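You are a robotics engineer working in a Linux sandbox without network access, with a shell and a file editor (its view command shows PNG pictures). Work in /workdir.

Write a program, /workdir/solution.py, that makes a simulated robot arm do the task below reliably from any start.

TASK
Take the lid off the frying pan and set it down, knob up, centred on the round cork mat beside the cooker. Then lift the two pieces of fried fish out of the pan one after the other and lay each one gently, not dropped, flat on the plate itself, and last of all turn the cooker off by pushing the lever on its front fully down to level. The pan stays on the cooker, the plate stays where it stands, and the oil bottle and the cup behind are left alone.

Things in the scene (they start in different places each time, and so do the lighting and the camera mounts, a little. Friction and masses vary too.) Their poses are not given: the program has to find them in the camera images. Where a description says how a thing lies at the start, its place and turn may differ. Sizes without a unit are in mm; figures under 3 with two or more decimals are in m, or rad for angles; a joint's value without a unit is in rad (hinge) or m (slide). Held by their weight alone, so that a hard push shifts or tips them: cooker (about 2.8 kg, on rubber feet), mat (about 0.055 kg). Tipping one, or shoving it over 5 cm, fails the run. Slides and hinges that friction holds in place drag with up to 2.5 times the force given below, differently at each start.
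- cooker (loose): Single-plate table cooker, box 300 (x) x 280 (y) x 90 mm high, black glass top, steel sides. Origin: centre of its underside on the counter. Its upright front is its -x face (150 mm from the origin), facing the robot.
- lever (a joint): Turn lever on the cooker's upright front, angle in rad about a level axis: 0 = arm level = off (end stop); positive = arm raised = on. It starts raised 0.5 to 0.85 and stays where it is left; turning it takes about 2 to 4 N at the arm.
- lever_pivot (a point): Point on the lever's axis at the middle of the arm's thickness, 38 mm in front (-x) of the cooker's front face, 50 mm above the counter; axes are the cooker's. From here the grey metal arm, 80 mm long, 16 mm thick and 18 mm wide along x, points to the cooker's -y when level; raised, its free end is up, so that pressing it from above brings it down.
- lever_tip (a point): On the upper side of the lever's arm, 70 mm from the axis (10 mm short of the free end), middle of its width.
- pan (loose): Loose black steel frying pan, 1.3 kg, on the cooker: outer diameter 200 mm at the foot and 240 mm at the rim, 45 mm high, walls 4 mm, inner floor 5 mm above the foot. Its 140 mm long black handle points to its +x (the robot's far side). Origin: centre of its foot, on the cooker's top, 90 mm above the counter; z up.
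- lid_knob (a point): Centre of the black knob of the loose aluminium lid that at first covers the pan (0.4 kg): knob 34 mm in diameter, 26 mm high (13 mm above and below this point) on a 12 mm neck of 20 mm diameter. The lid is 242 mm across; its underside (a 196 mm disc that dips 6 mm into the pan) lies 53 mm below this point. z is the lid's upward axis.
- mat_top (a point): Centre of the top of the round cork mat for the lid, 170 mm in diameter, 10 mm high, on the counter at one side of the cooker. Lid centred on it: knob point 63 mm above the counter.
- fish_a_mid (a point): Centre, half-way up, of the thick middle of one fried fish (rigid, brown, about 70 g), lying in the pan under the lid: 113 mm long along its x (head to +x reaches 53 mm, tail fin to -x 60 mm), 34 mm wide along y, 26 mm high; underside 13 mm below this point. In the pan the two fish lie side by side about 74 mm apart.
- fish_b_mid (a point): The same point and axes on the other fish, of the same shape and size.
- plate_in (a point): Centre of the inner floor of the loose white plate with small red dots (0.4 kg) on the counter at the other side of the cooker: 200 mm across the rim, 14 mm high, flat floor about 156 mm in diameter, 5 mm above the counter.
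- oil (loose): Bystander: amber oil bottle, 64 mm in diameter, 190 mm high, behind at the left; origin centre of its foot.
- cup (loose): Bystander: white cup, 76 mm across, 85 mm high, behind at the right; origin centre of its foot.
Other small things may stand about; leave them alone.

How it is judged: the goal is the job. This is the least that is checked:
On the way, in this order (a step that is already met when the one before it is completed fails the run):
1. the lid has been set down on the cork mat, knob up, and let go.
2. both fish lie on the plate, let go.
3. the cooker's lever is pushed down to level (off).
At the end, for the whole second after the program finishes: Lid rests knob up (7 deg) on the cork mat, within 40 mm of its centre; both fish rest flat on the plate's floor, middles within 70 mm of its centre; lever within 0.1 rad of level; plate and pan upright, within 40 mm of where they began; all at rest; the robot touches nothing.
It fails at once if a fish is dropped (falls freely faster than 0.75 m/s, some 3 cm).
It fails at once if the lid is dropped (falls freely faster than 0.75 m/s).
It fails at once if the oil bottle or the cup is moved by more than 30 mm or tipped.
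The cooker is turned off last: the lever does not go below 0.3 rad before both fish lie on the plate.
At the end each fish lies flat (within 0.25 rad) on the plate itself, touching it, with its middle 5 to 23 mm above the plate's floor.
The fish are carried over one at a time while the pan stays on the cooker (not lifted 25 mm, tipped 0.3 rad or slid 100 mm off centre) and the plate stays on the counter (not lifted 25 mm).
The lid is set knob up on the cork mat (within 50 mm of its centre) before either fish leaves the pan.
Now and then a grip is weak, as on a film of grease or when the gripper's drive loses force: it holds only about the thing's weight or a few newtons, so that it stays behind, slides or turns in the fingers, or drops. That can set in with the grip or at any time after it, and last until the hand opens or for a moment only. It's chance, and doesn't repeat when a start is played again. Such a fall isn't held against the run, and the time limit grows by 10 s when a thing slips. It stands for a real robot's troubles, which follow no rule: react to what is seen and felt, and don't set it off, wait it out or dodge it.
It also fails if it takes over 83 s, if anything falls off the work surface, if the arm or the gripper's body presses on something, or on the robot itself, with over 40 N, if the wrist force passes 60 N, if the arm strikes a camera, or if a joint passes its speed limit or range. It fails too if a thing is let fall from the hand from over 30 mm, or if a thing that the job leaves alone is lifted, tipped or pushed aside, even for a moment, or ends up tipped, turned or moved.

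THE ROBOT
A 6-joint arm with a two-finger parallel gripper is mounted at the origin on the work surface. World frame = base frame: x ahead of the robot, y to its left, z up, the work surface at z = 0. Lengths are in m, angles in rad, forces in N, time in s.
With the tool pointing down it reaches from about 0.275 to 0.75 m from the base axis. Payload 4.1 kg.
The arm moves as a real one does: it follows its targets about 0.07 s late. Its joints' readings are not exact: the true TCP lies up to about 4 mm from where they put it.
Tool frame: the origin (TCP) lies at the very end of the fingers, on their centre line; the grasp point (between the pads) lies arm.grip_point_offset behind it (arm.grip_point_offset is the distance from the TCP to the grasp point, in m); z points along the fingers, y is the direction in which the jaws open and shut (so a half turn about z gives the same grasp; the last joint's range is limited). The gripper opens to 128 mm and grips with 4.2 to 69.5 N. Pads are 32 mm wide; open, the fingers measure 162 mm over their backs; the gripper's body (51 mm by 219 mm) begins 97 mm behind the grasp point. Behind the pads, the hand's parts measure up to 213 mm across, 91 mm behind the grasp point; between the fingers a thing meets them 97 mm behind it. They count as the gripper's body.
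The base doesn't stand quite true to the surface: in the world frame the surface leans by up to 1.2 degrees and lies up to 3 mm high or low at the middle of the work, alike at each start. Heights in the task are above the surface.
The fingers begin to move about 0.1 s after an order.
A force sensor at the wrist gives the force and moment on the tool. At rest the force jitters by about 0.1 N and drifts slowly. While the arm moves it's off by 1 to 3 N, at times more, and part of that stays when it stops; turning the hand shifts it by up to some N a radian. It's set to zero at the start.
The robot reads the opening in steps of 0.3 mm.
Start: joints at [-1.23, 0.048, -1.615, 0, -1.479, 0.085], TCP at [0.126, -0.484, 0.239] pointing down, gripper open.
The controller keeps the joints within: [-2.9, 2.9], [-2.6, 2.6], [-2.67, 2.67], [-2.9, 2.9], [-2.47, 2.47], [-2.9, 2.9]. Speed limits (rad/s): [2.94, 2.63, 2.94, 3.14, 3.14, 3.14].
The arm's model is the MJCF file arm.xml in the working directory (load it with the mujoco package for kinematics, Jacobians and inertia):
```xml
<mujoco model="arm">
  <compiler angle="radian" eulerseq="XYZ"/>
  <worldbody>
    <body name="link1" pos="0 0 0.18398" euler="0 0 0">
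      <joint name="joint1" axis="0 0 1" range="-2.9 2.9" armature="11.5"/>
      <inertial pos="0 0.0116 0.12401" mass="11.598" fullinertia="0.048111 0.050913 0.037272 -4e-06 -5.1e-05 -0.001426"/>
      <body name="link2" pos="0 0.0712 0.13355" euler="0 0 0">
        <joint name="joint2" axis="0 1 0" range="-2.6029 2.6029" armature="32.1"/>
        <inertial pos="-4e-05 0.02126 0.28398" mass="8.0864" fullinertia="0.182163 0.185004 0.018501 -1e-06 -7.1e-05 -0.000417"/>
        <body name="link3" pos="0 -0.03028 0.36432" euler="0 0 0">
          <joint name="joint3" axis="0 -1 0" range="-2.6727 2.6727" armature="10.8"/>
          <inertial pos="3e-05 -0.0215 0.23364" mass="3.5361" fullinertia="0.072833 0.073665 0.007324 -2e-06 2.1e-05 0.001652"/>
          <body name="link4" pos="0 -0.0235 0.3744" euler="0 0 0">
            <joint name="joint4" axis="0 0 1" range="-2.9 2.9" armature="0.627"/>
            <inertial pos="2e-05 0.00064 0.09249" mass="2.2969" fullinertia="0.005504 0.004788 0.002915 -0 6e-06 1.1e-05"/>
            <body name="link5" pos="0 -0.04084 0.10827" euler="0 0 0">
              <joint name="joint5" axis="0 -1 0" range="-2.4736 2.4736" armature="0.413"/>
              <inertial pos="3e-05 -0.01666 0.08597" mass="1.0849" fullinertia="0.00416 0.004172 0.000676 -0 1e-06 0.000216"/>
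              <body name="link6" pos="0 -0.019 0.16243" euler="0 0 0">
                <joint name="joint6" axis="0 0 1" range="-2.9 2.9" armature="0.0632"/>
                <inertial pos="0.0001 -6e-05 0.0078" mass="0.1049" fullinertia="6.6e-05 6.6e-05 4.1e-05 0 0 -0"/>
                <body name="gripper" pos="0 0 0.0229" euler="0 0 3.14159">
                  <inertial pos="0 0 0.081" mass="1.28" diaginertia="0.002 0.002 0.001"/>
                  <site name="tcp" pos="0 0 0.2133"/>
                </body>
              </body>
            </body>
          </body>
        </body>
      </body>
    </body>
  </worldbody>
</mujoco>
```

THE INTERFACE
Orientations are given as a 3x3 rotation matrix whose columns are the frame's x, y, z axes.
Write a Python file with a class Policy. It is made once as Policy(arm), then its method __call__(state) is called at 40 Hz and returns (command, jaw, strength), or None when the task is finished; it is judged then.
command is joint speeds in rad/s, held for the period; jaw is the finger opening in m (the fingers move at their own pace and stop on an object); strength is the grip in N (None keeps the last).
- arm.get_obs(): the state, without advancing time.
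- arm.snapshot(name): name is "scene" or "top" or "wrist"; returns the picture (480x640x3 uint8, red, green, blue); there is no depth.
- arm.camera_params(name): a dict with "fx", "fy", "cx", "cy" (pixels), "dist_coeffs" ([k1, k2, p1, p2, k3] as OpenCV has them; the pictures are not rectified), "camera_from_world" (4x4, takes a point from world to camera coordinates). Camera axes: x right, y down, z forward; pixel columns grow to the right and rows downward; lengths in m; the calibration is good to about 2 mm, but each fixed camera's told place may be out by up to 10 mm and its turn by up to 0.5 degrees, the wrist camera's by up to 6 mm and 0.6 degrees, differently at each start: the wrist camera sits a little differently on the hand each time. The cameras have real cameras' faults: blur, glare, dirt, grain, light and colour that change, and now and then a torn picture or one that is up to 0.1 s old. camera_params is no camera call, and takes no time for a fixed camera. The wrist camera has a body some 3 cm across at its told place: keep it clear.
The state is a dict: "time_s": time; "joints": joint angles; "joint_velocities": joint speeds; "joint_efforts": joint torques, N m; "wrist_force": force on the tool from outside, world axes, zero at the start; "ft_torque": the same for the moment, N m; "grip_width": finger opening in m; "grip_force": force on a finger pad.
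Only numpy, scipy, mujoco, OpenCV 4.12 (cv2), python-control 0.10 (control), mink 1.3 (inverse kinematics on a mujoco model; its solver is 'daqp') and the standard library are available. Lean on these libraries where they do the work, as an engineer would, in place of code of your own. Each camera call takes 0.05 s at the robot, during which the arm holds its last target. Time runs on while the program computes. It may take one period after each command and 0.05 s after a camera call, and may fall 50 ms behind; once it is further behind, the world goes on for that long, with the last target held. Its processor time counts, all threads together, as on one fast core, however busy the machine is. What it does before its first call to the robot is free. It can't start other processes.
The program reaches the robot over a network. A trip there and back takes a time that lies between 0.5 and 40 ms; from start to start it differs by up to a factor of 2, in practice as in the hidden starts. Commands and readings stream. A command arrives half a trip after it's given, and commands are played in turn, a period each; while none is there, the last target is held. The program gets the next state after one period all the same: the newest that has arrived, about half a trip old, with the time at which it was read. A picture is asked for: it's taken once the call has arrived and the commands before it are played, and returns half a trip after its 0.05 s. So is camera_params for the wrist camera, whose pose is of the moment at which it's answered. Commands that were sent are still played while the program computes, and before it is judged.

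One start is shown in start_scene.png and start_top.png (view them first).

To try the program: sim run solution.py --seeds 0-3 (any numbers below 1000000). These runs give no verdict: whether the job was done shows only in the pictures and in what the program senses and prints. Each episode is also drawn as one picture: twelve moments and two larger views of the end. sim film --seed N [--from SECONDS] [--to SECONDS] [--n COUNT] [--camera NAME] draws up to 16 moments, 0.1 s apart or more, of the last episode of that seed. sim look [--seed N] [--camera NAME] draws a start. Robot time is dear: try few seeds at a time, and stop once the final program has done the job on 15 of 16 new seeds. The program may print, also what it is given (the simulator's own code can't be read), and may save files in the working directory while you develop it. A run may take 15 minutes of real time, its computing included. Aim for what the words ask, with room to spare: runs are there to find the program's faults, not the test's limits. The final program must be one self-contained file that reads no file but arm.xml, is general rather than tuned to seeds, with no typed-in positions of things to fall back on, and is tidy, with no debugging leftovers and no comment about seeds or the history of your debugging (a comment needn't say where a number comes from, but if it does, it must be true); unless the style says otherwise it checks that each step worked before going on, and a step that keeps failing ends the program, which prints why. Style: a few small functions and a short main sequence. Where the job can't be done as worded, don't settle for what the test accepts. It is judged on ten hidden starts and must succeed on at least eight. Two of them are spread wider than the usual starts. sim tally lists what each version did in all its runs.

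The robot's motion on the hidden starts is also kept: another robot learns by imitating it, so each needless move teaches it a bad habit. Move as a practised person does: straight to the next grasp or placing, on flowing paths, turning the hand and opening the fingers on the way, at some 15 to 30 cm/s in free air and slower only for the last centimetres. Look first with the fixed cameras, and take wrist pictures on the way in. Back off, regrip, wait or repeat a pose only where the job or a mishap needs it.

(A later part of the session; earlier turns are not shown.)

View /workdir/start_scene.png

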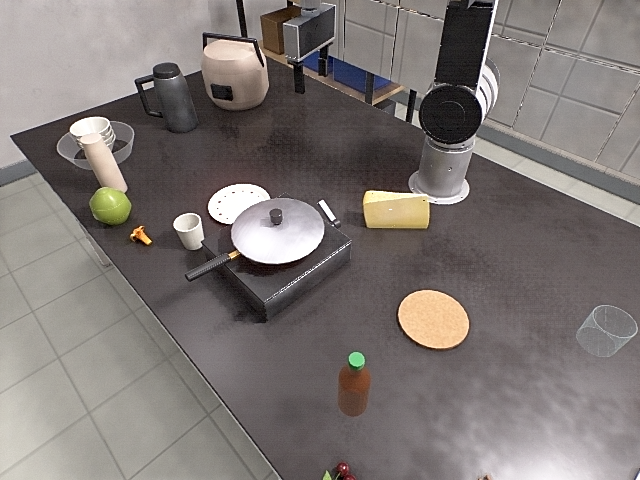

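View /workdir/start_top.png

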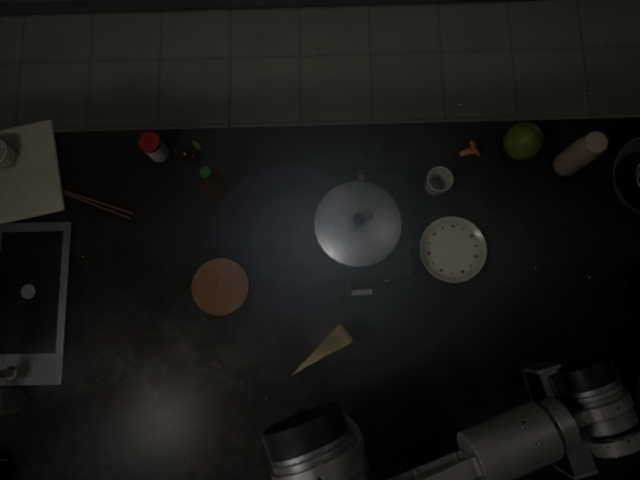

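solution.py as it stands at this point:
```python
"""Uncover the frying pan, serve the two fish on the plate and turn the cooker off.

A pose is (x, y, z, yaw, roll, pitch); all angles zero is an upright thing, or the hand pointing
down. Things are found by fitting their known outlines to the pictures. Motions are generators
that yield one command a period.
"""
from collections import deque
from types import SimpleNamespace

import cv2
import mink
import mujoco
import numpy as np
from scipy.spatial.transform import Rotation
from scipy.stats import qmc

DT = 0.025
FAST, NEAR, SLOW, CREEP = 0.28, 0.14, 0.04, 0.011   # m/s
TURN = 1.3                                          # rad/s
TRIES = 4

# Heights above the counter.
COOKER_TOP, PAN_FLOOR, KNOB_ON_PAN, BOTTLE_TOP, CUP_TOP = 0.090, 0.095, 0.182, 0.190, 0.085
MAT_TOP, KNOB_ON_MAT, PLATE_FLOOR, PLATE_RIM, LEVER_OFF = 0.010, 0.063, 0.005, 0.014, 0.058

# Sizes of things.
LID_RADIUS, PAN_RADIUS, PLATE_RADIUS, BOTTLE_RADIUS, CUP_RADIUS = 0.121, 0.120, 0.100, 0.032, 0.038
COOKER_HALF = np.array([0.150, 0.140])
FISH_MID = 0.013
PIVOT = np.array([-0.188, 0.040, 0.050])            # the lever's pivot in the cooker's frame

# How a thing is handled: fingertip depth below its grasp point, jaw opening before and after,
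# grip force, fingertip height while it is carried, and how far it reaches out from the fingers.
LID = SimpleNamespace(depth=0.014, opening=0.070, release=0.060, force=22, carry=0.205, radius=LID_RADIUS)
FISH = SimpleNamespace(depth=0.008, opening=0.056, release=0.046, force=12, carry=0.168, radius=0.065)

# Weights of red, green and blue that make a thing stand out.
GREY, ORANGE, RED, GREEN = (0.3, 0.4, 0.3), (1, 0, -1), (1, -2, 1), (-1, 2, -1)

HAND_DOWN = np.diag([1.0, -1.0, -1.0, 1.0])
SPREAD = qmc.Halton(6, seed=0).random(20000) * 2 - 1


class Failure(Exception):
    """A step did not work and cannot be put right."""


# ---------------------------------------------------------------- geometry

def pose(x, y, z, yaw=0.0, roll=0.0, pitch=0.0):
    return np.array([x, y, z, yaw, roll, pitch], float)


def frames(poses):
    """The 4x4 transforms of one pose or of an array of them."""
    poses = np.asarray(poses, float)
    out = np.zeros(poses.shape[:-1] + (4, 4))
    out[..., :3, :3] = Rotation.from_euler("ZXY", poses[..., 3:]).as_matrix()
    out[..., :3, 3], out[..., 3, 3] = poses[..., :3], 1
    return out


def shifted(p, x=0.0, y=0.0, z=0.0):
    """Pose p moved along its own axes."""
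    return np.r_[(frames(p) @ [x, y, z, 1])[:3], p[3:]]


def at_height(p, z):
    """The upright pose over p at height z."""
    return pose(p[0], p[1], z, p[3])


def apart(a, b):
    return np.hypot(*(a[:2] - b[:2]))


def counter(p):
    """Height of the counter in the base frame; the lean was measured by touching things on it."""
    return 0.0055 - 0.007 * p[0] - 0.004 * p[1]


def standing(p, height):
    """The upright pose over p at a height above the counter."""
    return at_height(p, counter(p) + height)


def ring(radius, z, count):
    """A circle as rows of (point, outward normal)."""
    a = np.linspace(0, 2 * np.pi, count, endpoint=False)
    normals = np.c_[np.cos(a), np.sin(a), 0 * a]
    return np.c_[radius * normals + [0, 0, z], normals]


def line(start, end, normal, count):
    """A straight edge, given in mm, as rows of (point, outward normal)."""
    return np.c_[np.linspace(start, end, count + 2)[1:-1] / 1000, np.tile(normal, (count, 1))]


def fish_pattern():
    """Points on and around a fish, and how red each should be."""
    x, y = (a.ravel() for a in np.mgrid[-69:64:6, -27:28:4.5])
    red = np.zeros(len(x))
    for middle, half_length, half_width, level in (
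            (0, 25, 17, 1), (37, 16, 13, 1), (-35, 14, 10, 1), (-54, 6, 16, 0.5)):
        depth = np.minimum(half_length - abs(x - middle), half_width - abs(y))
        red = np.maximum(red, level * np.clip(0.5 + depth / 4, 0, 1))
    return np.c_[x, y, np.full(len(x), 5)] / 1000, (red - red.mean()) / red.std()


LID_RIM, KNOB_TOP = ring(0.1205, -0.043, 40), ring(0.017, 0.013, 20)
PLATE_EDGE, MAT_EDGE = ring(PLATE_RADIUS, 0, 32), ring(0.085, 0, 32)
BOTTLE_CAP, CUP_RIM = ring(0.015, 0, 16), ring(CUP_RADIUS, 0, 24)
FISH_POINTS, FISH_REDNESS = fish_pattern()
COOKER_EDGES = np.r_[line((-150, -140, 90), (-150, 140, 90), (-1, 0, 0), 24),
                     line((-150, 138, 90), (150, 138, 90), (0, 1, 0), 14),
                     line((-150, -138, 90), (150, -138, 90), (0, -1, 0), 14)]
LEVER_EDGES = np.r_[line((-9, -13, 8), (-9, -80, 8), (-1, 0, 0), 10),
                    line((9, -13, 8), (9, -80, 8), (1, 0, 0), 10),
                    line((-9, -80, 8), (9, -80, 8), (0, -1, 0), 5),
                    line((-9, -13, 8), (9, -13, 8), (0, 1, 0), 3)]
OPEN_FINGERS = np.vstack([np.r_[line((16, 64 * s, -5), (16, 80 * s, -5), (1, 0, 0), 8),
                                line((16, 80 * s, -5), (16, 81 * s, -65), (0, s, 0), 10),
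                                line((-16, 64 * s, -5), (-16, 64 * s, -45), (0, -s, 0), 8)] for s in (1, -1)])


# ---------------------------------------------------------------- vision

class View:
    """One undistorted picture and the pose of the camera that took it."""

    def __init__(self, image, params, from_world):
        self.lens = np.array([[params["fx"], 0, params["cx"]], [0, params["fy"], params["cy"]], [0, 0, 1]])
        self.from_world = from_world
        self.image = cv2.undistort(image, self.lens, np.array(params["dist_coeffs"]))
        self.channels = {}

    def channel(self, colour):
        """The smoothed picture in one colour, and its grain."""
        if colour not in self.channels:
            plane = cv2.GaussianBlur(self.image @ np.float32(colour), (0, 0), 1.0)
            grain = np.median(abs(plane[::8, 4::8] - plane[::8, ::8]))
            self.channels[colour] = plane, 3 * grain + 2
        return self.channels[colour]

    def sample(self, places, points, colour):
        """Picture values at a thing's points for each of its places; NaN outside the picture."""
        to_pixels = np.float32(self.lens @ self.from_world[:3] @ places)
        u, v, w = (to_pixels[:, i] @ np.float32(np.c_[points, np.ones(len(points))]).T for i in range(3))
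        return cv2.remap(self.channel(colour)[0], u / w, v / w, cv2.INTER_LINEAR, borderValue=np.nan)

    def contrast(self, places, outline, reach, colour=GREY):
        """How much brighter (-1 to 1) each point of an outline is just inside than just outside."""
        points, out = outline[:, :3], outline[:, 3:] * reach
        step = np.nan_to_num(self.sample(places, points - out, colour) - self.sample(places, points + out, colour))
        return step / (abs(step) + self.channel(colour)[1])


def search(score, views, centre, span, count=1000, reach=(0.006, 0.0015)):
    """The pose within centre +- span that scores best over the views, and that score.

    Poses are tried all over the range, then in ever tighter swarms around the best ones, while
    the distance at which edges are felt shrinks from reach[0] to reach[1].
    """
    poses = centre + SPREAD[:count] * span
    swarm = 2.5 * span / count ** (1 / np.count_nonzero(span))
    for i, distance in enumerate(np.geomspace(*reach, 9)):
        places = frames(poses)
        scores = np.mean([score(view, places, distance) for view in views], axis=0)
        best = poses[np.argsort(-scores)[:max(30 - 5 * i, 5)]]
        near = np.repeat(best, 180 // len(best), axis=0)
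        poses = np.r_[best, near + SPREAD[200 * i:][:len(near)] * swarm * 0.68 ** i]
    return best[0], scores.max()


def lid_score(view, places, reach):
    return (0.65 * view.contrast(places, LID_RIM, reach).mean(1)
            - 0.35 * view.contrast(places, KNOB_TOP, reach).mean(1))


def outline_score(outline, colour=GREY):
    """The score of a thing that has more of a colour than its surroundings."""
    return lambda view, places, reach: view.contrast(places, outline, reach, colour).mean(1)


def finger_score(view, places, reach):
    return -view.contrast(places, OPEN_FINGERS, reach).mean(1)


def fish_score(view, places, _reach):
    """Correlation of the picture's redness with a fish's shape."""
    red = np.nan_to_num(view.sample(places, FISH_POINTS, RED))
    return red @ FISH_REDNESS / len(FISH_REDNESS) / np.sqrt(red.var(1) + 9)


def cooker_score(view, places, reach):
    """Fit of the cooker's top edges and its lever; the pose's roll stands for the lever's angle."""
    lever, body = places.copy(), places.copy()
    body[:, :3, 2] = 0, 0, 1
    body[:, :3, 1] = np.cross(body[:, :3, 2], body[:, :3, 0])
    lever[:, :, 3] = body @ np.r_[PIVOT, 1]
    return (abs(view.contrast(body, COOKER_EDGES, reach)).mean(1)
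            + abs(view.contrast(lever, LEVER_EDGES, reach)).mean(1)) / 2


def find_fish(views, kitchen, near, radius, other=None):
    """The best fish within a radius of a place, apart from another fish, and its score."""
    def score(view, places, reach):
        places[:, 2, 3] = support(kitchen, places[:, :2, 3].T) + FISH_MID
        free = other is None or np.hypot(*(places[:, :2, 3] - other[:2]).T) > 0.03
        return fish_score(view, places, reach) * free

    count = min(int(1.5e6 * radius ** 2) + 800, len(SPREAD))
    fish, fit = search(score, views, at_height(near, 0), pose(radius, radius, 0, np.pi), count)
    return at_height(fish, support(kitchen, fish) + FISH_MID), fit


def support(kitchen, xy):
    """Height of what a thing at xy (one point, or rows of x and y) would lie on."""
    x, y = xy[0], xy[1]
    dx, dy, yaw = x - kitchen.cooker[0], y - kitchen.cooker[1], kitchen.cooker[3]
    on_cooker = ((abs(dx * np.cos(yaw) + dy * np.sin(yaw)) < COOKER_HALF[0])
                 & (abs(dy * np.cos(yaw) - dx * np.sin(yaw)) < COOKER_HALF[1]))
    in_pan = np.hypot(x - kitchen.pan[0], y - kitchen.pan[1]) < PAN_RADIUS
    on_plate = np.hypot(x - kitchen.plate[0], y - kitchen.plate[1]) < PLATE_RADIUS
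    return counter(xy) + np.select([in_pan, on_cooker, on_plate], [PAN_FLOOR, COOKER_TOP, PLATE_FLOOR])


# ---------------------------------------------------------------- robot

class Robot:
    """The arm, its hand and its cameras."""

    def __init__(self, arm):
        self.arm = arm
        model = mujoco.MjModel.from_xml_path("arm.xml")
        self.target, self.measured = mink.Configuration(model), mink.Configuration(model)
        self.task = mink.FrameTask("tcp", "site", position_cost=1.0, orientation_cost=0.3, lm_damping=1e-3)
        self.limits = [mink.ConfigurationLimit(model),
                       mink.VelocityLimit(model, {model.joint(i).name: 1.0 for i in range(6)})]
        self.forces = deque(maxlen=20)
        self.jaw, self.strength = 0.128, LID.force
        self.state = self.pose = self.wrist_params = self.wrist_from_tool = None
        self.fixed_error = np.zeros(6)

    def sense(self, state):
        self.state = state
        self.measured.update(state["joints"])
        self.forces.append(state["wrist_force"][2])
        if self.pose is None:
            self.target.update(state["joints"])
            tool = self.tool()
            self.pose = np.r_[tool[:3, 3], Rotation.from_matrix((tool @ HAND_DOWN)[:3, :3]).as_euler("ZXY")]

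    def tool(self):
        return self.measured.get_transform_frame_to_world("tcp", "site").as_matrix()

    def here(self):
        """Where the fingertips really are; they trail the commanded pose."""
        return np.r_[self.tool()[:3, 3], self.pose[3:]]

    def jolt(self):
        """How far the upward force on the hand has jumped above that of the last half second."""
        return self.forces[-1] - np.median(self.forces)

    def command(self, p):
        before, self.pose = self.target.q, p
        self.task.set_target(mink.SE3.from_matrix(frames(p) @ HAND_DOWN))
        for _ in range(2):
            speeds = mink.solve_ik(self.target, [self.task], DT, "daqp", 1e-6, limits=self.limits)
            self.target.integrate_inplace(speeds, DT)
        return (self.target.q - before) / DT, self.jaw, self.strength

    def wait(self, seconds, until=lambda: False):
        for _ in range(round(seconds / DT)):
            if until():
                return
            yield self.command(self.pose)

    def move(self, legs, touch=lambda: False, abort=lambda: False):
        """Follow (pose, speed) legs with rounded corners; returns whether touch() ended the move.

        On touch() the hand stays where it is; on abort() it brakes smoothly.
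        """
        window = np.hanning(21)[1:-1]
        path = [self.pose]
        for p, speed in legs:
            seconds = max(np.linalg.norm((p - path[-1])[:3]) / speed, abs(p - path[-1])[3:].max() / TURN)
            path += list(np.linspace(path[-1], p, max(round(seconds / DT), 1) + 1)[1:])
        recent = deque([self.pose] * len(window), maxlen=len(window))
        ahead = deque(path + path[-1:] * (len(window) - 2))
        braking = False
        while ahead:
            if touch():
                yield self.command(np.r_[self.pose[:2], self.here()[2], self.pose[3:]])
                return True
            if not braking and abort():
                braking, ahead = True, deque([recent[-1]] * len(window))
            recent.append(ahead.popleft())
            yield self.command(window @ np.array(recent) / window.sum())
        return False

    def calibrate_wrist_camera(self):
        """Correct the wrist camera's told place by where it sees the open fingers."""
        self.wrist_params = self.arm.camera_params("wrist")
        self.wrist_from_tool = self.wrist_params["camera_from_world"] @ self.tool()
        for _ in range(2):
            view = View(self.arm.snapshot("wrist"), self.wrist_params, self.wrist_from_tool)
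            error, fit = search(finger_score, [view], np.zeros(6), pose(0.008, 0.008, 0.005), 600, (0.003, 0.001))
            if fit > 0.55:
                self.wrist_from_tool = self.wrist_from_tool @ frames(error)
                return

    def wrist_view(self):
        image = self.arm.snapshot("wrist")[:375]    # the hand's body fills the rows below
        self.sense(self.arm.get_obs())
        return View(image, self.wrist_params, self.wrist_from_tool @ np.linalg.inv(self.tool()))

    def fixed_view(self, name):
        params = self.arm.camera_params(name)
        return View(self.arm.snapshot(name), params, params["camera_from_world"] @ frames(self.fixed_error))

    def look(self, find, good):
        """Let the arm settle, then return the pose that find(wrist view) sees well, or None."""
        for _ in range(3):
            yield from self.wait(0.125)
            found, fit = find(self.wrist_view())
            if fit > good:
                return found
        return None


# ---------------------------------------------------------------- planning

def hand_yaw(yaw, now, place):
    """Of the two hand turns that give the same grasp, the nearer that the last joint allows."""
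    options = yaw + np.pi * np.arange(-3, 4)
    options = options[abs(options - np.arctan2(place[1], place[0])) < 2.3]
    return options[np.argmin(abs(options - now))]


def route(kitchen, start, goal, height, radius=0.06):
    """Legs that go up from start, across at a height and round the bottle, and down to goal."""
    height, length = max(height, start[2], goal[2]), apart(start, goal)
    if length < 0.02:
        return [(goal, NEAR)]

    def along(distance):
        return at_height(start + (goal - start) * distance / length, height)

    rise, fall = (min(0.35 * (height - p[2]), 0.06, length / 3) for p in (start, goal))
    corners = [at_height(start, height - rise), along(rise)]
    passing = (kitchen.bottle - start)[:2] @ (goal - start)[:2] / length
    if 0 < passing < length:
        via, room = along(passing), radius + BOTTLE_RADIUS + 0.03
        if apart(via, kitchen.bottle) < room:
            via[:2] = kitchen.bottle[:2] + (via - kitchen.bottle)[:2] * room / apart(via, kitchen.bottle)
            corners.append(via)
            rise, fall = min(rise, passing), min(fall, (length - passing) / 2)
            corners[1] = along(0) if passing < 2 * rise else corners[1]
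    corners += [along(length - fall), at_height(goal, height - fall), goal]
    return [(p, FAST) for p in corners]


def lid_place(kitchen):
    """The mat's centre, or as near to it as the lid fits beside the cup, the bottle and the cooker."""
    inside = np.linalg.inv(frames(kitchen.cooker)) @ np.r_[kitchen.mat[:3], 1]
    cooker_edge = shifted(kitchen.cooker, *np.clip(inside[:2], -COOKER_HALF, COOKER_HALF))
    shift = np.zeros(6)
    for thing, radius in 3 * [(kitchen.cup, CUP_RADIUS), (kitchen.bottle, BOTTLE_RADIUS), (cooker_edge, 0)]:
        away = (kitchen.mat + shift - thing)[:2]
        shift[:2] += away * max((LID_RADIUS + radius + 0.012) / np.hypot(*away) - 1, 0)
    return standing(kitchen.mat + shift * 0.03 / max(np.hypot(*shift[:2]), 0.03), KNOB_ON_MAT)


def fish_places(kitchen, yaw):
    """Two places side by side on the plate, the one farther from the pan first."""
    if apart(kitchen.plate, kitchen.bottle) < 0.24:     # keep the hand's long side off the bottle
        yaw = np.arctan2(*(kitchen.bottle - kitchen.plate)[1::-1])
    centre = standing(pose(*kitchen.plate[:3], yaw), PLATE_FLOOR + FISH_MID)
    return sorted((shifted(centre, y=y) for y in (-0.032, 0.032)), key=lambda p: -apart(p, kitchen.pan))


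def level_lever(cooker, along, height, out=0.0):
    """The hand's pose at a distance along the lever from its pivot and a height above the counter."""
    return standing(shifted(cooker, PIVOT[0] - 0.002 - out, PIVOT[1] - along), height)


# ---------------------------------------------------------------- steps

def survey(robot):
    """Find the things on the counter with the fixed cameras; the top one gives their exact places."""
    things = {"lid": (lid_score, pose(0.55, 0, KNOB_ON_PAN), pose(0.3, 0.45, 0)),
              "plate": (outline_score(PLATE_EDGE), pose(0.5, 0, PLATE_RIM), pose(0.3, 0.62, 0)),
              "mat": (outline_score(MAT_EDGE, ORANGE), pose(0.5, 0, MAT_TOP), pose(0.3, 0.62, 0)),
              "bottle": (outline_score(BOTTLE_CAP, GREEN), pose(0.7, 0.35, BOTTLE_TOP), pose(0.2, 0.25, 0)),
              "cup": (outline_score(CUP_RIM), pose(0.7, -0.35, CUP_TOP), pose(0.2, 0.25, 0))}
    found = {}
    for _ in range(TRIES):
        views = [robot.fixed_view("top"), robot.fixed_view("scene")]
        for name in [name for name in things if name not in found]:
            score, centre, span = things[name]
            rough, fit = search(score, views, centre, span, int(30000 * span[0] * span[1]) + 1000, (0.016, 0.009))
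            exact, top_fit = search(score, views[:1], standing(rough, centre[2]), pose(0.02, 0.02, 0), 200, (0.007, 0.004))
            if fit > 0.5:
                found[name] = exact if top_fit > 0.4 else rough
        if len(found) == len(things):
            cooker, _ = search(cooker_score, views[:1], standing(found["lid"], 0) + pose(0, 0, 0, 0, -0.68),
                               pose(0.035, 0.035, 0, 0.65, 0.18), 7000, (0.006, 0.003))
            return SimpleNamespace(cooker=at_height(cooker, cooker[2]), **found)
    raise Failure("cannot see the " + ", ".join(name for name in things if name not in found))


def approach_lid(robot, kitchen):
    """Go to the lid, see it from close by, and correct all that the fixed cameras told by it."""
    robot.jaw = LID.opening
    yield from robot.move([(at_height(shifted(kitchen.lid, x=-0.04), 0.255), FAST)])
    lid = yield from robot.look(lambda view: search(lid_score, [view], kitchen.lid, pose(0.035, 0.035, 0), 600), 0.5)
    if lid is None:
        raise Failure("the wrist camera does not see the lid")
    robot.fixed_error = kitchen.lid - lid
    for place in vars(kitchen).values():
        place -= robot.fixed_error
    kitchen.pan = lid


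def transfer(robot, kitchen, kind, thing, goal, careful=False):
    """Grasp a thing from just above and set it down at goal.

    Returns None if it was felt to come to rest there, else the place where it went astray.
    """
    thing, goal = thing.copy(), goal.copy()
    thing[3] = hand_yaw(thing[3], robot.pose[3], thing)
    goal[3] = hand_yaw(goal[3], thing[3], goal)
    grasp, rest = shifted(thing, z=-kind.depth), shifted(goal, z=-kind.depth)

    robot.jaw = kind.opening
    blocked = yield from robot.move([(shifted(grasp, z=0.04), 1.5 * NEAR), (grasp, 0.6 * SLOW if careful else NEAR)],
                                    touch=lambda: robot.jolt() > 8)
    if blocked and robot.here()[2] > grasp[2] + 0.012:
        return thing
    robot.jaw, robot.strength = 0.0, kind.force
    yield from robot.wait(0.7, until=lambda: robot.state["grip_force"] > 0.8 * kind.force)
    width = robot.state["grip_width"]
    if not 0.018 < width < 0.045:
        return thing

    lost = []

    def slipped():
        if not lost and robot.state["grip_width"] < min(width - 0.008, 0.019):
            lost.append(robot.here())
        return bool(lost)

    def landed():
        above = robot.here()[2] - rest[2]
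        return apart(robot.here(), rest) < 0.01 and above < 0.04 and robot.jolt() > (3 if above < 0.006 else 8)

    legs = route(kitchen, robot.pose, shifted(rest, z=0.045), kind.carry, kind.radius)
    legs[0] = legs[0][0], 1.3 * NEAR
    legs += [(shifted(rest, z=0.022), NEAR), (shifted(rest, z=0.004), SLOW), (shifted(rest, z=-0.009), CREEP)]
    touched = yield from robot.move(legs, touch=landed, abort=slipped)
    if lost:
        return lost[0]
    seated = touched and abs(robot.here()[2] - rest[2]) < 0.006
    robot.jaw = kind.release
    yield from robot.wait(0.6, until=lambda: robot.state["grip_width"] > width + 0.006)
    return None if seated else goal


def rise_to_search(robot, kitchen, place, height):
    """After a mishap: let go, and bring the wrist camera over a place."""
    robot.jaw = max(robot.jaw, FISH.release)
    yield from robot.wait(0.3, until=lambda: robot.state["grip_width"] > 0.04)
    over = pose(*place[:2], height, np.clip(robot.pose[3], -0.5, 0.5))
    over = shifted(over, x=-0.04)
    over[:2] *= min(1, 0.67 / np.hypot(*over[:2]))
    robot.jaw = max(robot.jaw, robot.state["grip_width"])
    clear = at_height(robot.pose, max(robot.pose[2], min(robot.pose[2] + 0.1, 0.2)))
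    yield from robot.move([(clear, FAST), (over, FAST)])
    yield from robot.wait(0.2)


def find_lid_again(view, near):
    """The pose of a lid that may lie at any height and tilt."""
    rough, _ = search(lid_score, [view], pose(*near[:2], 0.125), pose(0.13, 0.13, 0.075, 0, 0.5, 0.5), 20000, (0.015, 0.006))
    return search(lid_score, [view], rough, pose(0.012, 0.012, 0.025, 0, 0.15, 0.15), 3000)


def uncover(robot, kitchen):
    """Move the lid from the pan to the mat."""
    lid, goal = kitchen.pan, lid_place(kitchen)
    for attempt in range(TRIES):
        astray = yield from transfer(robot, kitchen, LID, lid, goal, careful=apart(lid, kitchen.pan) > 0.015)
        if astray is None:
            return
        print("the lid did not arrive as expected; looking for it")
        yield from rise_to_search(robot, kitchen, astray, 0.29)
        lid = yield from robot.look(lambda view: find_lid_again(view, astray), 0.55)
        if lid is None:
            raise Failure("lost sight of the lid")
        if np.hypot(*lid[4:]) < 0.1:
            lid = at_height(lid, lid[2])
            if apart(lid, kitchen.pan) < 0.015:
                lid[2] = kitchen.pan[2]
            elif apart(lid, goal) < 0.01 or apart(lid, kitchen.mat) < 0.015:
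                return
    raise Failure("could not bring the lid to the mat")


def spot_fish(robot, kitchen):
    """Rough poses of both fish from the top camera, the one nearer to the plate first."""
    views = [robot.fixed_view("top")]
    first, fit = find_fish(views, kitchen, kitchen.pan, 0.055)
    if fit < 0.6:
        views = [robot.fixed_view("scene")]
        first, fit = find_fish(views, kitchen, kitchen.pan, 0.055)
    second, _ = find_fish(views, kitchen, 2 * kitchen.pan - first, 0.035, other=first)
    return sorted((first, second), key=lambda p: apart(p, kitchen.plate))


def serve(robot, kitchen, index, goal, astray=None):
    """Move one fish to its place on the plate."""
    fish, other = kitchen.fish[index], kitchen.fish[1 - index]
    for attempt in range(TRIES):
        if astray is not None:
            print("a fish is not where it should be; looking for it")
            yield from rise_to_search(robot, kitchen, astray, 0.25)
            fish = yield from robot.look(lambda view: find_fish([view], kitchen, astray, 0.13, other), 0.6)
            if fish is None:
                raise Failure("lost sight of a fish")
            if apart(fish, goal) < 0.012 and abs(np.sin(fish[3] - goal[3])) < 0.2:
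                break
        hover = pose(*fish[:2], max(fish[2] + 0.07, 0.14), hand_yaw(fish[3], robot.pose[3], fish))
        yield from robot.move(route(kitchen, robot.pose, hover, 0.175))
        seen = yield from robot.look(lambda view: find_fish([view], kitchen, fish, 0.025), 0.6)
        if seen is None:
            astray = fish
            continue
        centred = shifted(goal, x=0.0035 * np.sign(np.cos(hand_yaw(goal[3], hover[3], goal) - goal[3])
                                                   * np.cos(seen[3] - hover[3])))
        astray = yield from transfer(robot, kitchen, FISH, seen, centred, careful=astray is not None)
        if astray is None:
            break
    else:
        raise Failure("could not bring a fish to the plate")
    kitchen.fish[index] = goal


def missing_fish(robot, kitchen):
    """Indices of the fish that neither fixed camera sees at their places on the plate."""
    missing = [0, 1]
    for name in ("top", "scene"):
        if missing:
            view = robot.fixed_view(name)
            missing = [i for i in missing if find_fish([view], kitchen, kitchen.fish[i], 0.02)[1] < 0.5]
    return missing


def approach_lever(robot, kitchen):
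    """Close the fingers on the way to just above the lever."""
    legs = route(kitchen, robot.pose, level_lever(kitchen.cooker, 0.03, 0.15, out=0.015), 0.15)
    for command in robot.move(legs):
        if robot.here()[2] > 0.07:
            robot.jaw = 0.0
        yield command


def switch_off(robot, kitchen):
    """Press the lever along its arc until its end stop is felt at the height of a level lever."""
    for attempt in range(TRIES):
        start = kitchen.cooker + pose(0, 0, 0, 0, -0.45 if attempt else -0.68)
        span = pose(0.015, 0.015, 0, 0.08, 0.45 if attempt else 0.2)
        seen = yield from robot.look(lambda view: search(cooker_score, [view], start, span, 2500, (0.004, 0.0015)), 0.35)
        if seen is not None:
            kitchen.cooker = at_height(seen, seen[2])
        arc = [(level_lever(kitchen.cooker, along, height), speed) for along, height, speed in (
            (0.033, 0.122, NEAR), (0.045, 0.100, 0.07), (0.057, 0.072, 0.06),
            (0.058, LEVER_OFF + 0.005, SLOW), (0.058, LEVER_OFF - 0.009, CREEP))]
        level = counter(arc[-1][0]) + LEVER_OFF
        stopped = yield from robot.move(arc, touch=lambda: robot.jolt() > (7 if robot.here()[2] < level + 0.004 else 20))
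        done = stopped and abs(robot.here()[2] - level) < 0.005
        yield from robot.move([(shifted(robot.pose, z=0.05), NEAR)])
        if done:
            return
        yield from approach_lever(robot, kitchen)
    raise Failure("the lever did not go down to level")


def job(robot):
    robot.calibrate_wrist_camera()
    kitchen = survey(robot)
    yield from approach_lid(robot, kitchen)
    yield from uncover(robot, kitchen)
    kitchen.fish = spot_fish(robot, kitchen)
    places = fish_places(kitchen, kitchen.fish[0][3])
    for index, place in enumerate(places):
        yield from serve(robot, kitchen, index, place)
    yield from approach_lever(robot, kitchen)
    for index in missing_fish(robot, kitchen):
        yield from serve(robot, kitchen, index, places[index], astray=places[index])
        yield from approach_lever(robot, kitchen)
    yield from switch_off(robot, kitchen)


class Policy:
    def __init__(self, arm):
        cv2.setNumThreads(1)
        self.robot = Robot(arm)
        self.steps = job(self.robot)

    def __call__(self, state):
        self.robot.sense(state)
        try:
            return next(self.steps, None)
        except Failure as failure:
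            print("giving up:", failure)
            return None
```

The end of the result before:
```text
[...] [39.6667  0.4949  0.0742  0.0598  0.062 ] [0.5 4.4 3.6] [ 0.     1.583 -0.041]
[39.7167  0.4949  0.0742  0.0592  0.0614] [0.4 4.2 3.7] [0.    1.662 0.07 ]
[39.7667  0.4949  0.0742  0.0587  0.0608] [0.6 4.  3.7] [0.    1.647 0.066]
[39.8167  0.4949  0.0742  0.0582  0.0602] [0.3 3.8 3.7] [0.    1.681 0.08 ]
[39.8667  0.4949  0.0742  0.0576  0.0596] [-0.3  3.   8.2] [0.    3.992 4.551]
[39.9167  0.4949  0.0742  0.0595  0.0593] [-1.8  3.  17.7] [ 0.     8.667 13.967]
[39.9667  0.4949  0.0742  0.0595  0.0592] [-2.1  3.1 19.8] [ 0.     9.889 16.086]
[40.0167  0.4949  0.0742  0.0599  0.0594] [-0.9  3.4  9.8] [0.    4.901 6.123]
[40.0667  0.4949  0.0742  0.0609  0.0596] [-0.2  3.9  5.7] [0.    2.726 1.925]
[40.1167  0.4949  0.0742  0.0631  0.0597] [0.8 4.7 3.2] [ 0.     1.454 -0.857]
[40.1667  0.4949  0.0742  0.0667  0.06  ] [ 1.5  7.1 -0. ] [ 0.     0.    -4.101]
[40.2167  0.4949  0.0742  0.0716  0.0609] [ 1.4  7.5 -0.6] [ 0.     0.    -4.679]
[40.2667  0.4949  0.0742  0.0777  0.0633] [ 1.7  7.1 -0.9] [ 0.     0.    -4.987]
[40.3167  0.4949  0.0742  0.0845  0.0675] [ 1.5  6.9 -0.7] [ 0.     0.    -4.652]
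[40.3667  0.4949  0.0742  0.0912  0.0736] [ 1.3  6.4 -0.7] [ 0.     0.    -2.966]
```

```bash
cd /workdir; cat > t4.py <<'E'
import pickle,glob,numpy as np,cv2
import solution as S
from solution import *
np.set_printoptions(precision=3,suppress=True,linewidth=200)
L,P,K=pickle.load(open('d/run1799216614.77.pkl','rb'));print(K)
Ds=[pickle.load(open(f,'rb')) for f in sorted(glob.glob('d/cap*'))]
class R:
    def __init__(s,D,i):s.D=D;s.i=i
    def fixed_view(s,n):return View(s.D[n][s.i],s.D[n+'_p'],s.D[n+'_p']['camera_from_world'])
for D in Ds:
  for i in(0,1):
    k=survey(R(D,i));print(*[v[:2] for v in vars(k).values()])
E
python t4.py
```

```text
{'cooker': array([0.682, 0.114, 0.   , 0.118, 0.   , 0.   ]), 'lid': array([0.682, 0.112, 0.182, 0.   , 0.   , 0.   ]), 'plate': array([0.538, 0.429, 0.014, 0.   , 0.   , 0.   ]), 'mat': array([ 0.57 , -0.306,  0.013,  0.   ,  0.   ,  0.   ]), 'bottle': array([0.718, 0.384, 0.189, 0.   , 0.   , 0.   ]), 'cup': array([ 0.825, -0.573,  0.087,  0.   ,  0.   ,  0.   ]), 'pan': array([0.682, 0.112, 0.182, 0.   , 0.   , 0.   ]), 'fish': [array([ 0.545,  0.46 ,  0.018, -0.242,  0.   ,  0.   ]), array([ 0.53 ,  0.398,  0.018, -0.242,  0.   ,  0.   ])]}
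[0.68  0.127] [0.678 0.125] [0.533 0.442] [ 0.566 -0.293] [0.713 0.397] [ 0.822 -0.555]
[0.68  0.126] [0.678 0.125] [0.533 0.442] [ 0.566 -0.293] [0.714 0.398] [ 0.819 -0.561]
[ 0.671 -0.069] [ 0.68 -0.06] [0.398 0.345] [ 0.501 -0.429] [0.752 0.299] [ 0.73  -0.321]
[ 0.671 -0.069] [ 0.68 -0.06] [0.397 0.345] [ 0.502 -0.429] [0.753 0.299] [ 0.73  -0.321]
[ 0.62  -0.034] [ 0.618 -0.039] [0.375 0.41 ] [ 0.467 -0.381] [0.7   0.305] [ 0.714 -0.312]
[ 0.621 -0.033] [ 0.618 -0.04 ] [0.375 0.41 ] [ 0.467 -0.381] [0.7   0.305] [ 0.715 -0.312]
[0.646 0.025] [0.651 0.034] [ 0.473 -0.435] [0.465 0.432] [0.741 0.325] [ 0.763 -0.293]
[0.646 0.025] [0.651 0.034] [ 0.473 -0.435] [0.465 0.433] [0.741 0.325] [ 0.763 -0.293]
[ 0.617 -0.032] [ 0.623 -0.033] [ 0.405 -0.269] [0.523 0.388] [0.689 0.337] [ 0.738 -0.305]
[ 0.617 -0.032] [ 0.623 -0.033] [ 0.405 -0.269] [0.523 0.388] [0.688 0.337] [ 0.738 -0.305]
[0.638 0.101] [0.631 0.1  ] [0.445 0.446] [ 0.491 -0.301] [0.716 0.343] [ 0.72  -0.323]
[0.639 0.101] [0.631 0.1  ] [0.445 0.446] [ 0.491 -0.302] [0.716 0.344] [ 0.72  -0.323]
[ 0.646 -0.145] [ 0.659 -0.134] [0.431 0.448] [ 0.469 -0.488] [0.675 0.321] [ 0.744 -0.388]
[ 0.645 -0.149] [ 0.659 -0.134] [0.431 0.448] [ 0.47  -0.488] [0.675 0.321] [ 0.744 -0.388]
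[ 0.657 -0.031] [ 0.657 -0.022] [0.493 0.321] [ 0.39  -0.423] [0.75  0.362] [ 0.717 -0.379]
[ 0.658 -0.031] [ 0.657 -0.022] [0.493 0.321] [ 0.391 -0.423] [0.75  0.362] [ 0.717 -0.379]
[0.685 0.   ] [ 0.693 -0.003] [ 0.376 -0.418] [0.599 0.332] [0.771 0.349] [ 0.737 -0.357]
[0.685 0.   ] [ 0.693 -0.003] [ 0.375 -0.419] [0.599 0.332] [0.771 0.349] [ 0.737 -0.357]
[ 0.67  -0.056] [ 0.672 -0.062] [ 0.383 -0.448] [0.468 0.377] [0.723 0.338] [ 0.73  -0.282]
[ 0.67  -0.053] [ 0.672 -0.062] [ 0.383 -0.448] [0.468 0.377] [0.723 0.338] [ 0.73  -0.282]
[0.662 0.016] [0.662 0.033] [ 0.482 -0.438] [0.407 0.404] [0.758 0.331] [ 0.727 -0.342]
[0.662 0.016] [0.665 0.031] [ 0.483 -0.438] [0.407 0.405] [0.758 0.33 ] [ 0.727 -0.342]
[ 0.618 -0.132] [ 0.621 -0.12 ] [0.408 0.262] [ 0.351 -0.445] [0.718 0.3  ] [ 0.654 -0.369]
[ 0.62  -0.132] [ 0.621 -0.12 ] [0.409 0.262] [ 0.35  -0.444] [0.719 0.301] [ 0.655 -0.369]
```

```bash
cd /workdir; python - <<'E'
s=open('solution.py').read()
def rep(a,b):
    global s
    assert s.count(a)==1,a
    s=s.replace(a,b)
rep("GREY, ORANGE, RED, GREEN = (0.3, 0.4, 0.3), (1, 0, -1), (1, -2, 1), (-1, 2, -1)","GREY, WHITE, ORANGE, RED, GREEN = (0.3, 0.4, 0.3), (0.3, -0.3, 1), (1, 0, -1), (1, -2, 1), (-1, 2, -1)")
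rep("outline_score(CUP_RIM), pose(0.7, -0.35, CUP_TOP), pose(0.2, 0.25, 0))","outline_score(CUP_RIM, WHITE), pose(0.7, -0.35, CUP_TOP), pose(0.2, 0.2, 0))")
rep("force=22","force=16")
rep('''    height, length = max(height, start[2], goal[2]), apart(start, goal)
    if length < 0.02:
        return [(goal, NEAR)]
''','''    length = apart(start, goal) + 1e-6
    height = max(start[2], goal[2], min(height, start[2] + 0.07 + length))
''')
rep('''        centred = shifted(goal, x=0.0035 * np.sign(np.cos(hand_yaw(goal[3], hover[3], goal) - goal[3])
                                                   * np.cos(seen[3] - hover[3])))
        astray = yield from transfer(robot, kitchen, FISH, seen, centred, careful=astray is not None)
''','''        half_way = shifted(seen, x=-0.003)      # between nose and tail
        astray = yield from transfer(robot, kitchen, FISH, half_way, goal, careful=astray is not None)
''')
rep("shifted(goal, z=-kind.depth)","shifted(goal, z=0.0015 - kind.depth)")
rep('''                return
    raise Failure("could not bring the lid''','''                return
        elif apart(lid, goal) < 0.02:           # propped on something: aim a little downhill
            downhill = frames(lid)[:2, 2]
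            goal[:2] += 0.012 * downhill / np.hypot(*downhill)
    raise Failure("could not bring the lid''')
open('solution.py','w').write(s)
E
cat >> t4.py <<'E'
for D in Ds:
    r=R(D,0);V=[r.fixed_view('top'),r.fixed_view('scene')];sc=outline_score(CUP_RIM,WHITE)
    a=(V,pose(0.7, -0.35, CUP_TOP), pose(0.2, 0.25, 0),2500,(.016,.009))
    p,s=search(sc,*a);q,t=search(lambda v,pl,re:sc(v,pl,re)*(np.hypot(*(pl[:,:2,3]-p[:2]).T)>.05),*a);print(p[:2],s,q[:2],t)
E
python t4.py | tail -36
```

```text
[0.68  0.127] [0.678 0.125] [0.533 0.442] [ 0.566 -0.293] [0.713 0.397] [ 0.718 -0.282]
[0.68  0.126] [0.678 0.125] [0.533 0.442] [ 0.566 -0.293] [0.714 0.398] [ 0.718 -0.282]
[ 0.671 -0.069] [ 0.68 -0.06] [0.398 0.345] [ 0.501 -0.429] [0.752 0.299] [ 0.73  -0.321]
[ 0.671 -0.069] [ 0.68 -0.06] [0.397 0.345] [ 0.502 -0.429] [0.753 0.299] [ 0.73  -0.321]
[ 0.62  -0.034] [ 0.618 -0.039] [0.375 0.41 ] [ 0.467 -0.381] [0.7   0.305] [ 0.715 -0.312]
[ 0.621 -0.033] [ 0.618 -0.04 ] [0.375 0.41 ] [ 0.467 -0.381] [0.7   0.305] [ 0.714 -0.312]
[0.646 0.025] [0.651 0.034] [ 0.473 -0.435] [0.465 0.432] [0.741 0.325] [ 0.763 -0.293]
[0.646 0.025] [0.651 0.034] [ 0.473 -0.435] [0.465 0.433] [0.741 0.325] [ 0.763 -0.293]
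[ 0.617 -0.032] [ 0.623 -0.033] [ 0.405 -0.269] [0.523 0.388] [0.689 0.337] [ 0.738 -0.305]
[ 0.617 -0.032] [ 0.623 -0.033] [ 0.405 -0.269] [0.523 0.388] [0.688 0.337] [ 0.738 -0.305]
[0.638 0.101] [0.631 0.1  ] [0.445 0.446] [ 0.491 -0.301] [0.716 0.343] [ 0.72  -0.323]
[0.639 0.101] [0.631 0.1  ] [0.445 0.446] [ 0.491 -0.302] [0.716 0.344] [ 0.72  -0.323]
[ 0.646 -0.145] [ 0.659 -0.134] [0.431 0.448] [ 0.469 -0.488] [0.675 0.321] [ 0.744 -0.388]
[ 0.645 -0.149] [ 0.659 -0.134] [0.431 0.448] [ 0.47  -0.488] [0.675 0.321] [ 0.744 -0.388]
[ 0.657 -0.031] [ 0.657 -0.022] [0.493 0.321] [ 0.39  -0.423] [0.75  0.362] [ 0.717 -0.379]
[ 0.658 -0.031] [ 0.657 -0.022] [0.493 0.321] [ 0.391 -0.423] [0.75  0.362] [ 0.717 -0.379]
[0.685 0.   ] [ 0.693 -0.003] [ 0.376 -0.418] [0.599 0.332] [0.771 0.349] [ 0.737 -0.357]
[0.685 0.   ] [ 0.693 -0.003] [ 0.375 -0.419] [0.599 0.332] [0.771 0.349] [ 0.736 -0.357]
[ 0.67  -0.056] [ 0.672 -0.062] [ 0.383 -0.448] [0.468 0.377] [0.723 0.338] [ 0.73  -0.282]
[ 0.67  -0.053] [ 0.672 -0.062] [ 0.383 -0.448] [0.468 0.377] [0.723 0.338] [ 0.73  -0.282]
[0.662 0.016] [0.662 0.033] [ 0.482 -0.438] [0.407 0.404] [0.758 0.331] [ 0.727 -0.342]
[0.662 0.016] [0.665 0.031] [ 0.483 -0.438] [0.407 0.405] [0.758 0.33 ] [ 0.727 -0.342]
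[ 0.618 -0.132] [ 0.621 -0.12 ] [0.408 0.262] [ 0.351 -0.445] [0.718 0.3  ] [ 0.654 -0.369]
[ 0.62  -0.132] [ 0.621 -0.12 ] [0.409 0.262] [ 0.35  -0.444] [0.719 0.301] [ 0.655 -0.369]
[ 0.732 -0.284] 0.67145455 [ 0.838 -0.593] 0.5238123
[ 0.728 -0.316] 0.866662 [ 0.75  -0.108] 0.47538197
[ 0.717 -0.305] 0.8924997 [ 0.864 -0.577] 0.70342803
[ 0.759 -0.289] 0.8105937 [ 0.869 -0.571] 0.5645257
[ 0.738 -0.313] 0.90251493 [ 0.69 -0.08] 0.53647995
[ 0.72  -0.324] 0.7799766 [ 0.855 -0.57 ] 0.6413932
[ 0.746 -0.386] 0.88685596 [ 0.849 -0.601] 0.6074022
[ 0.714 -0.373] 0.91354716 [ 0.868 -0.577] 0.6029626
[ 0.738 -0.357] 0.87399673 [ 0.834 -0.62 ] 0.58378375
[ 0.73  -0.274] 0.8836421 [ 0.842 -0.556] 0.629449
[ 0.723 -0.337] 0.81086886 [ 0.855 -0.558] 0.6642197
[ 0.662 -0.376] 0.78267145 [ 0.83  -0.611] 0.6526313
```

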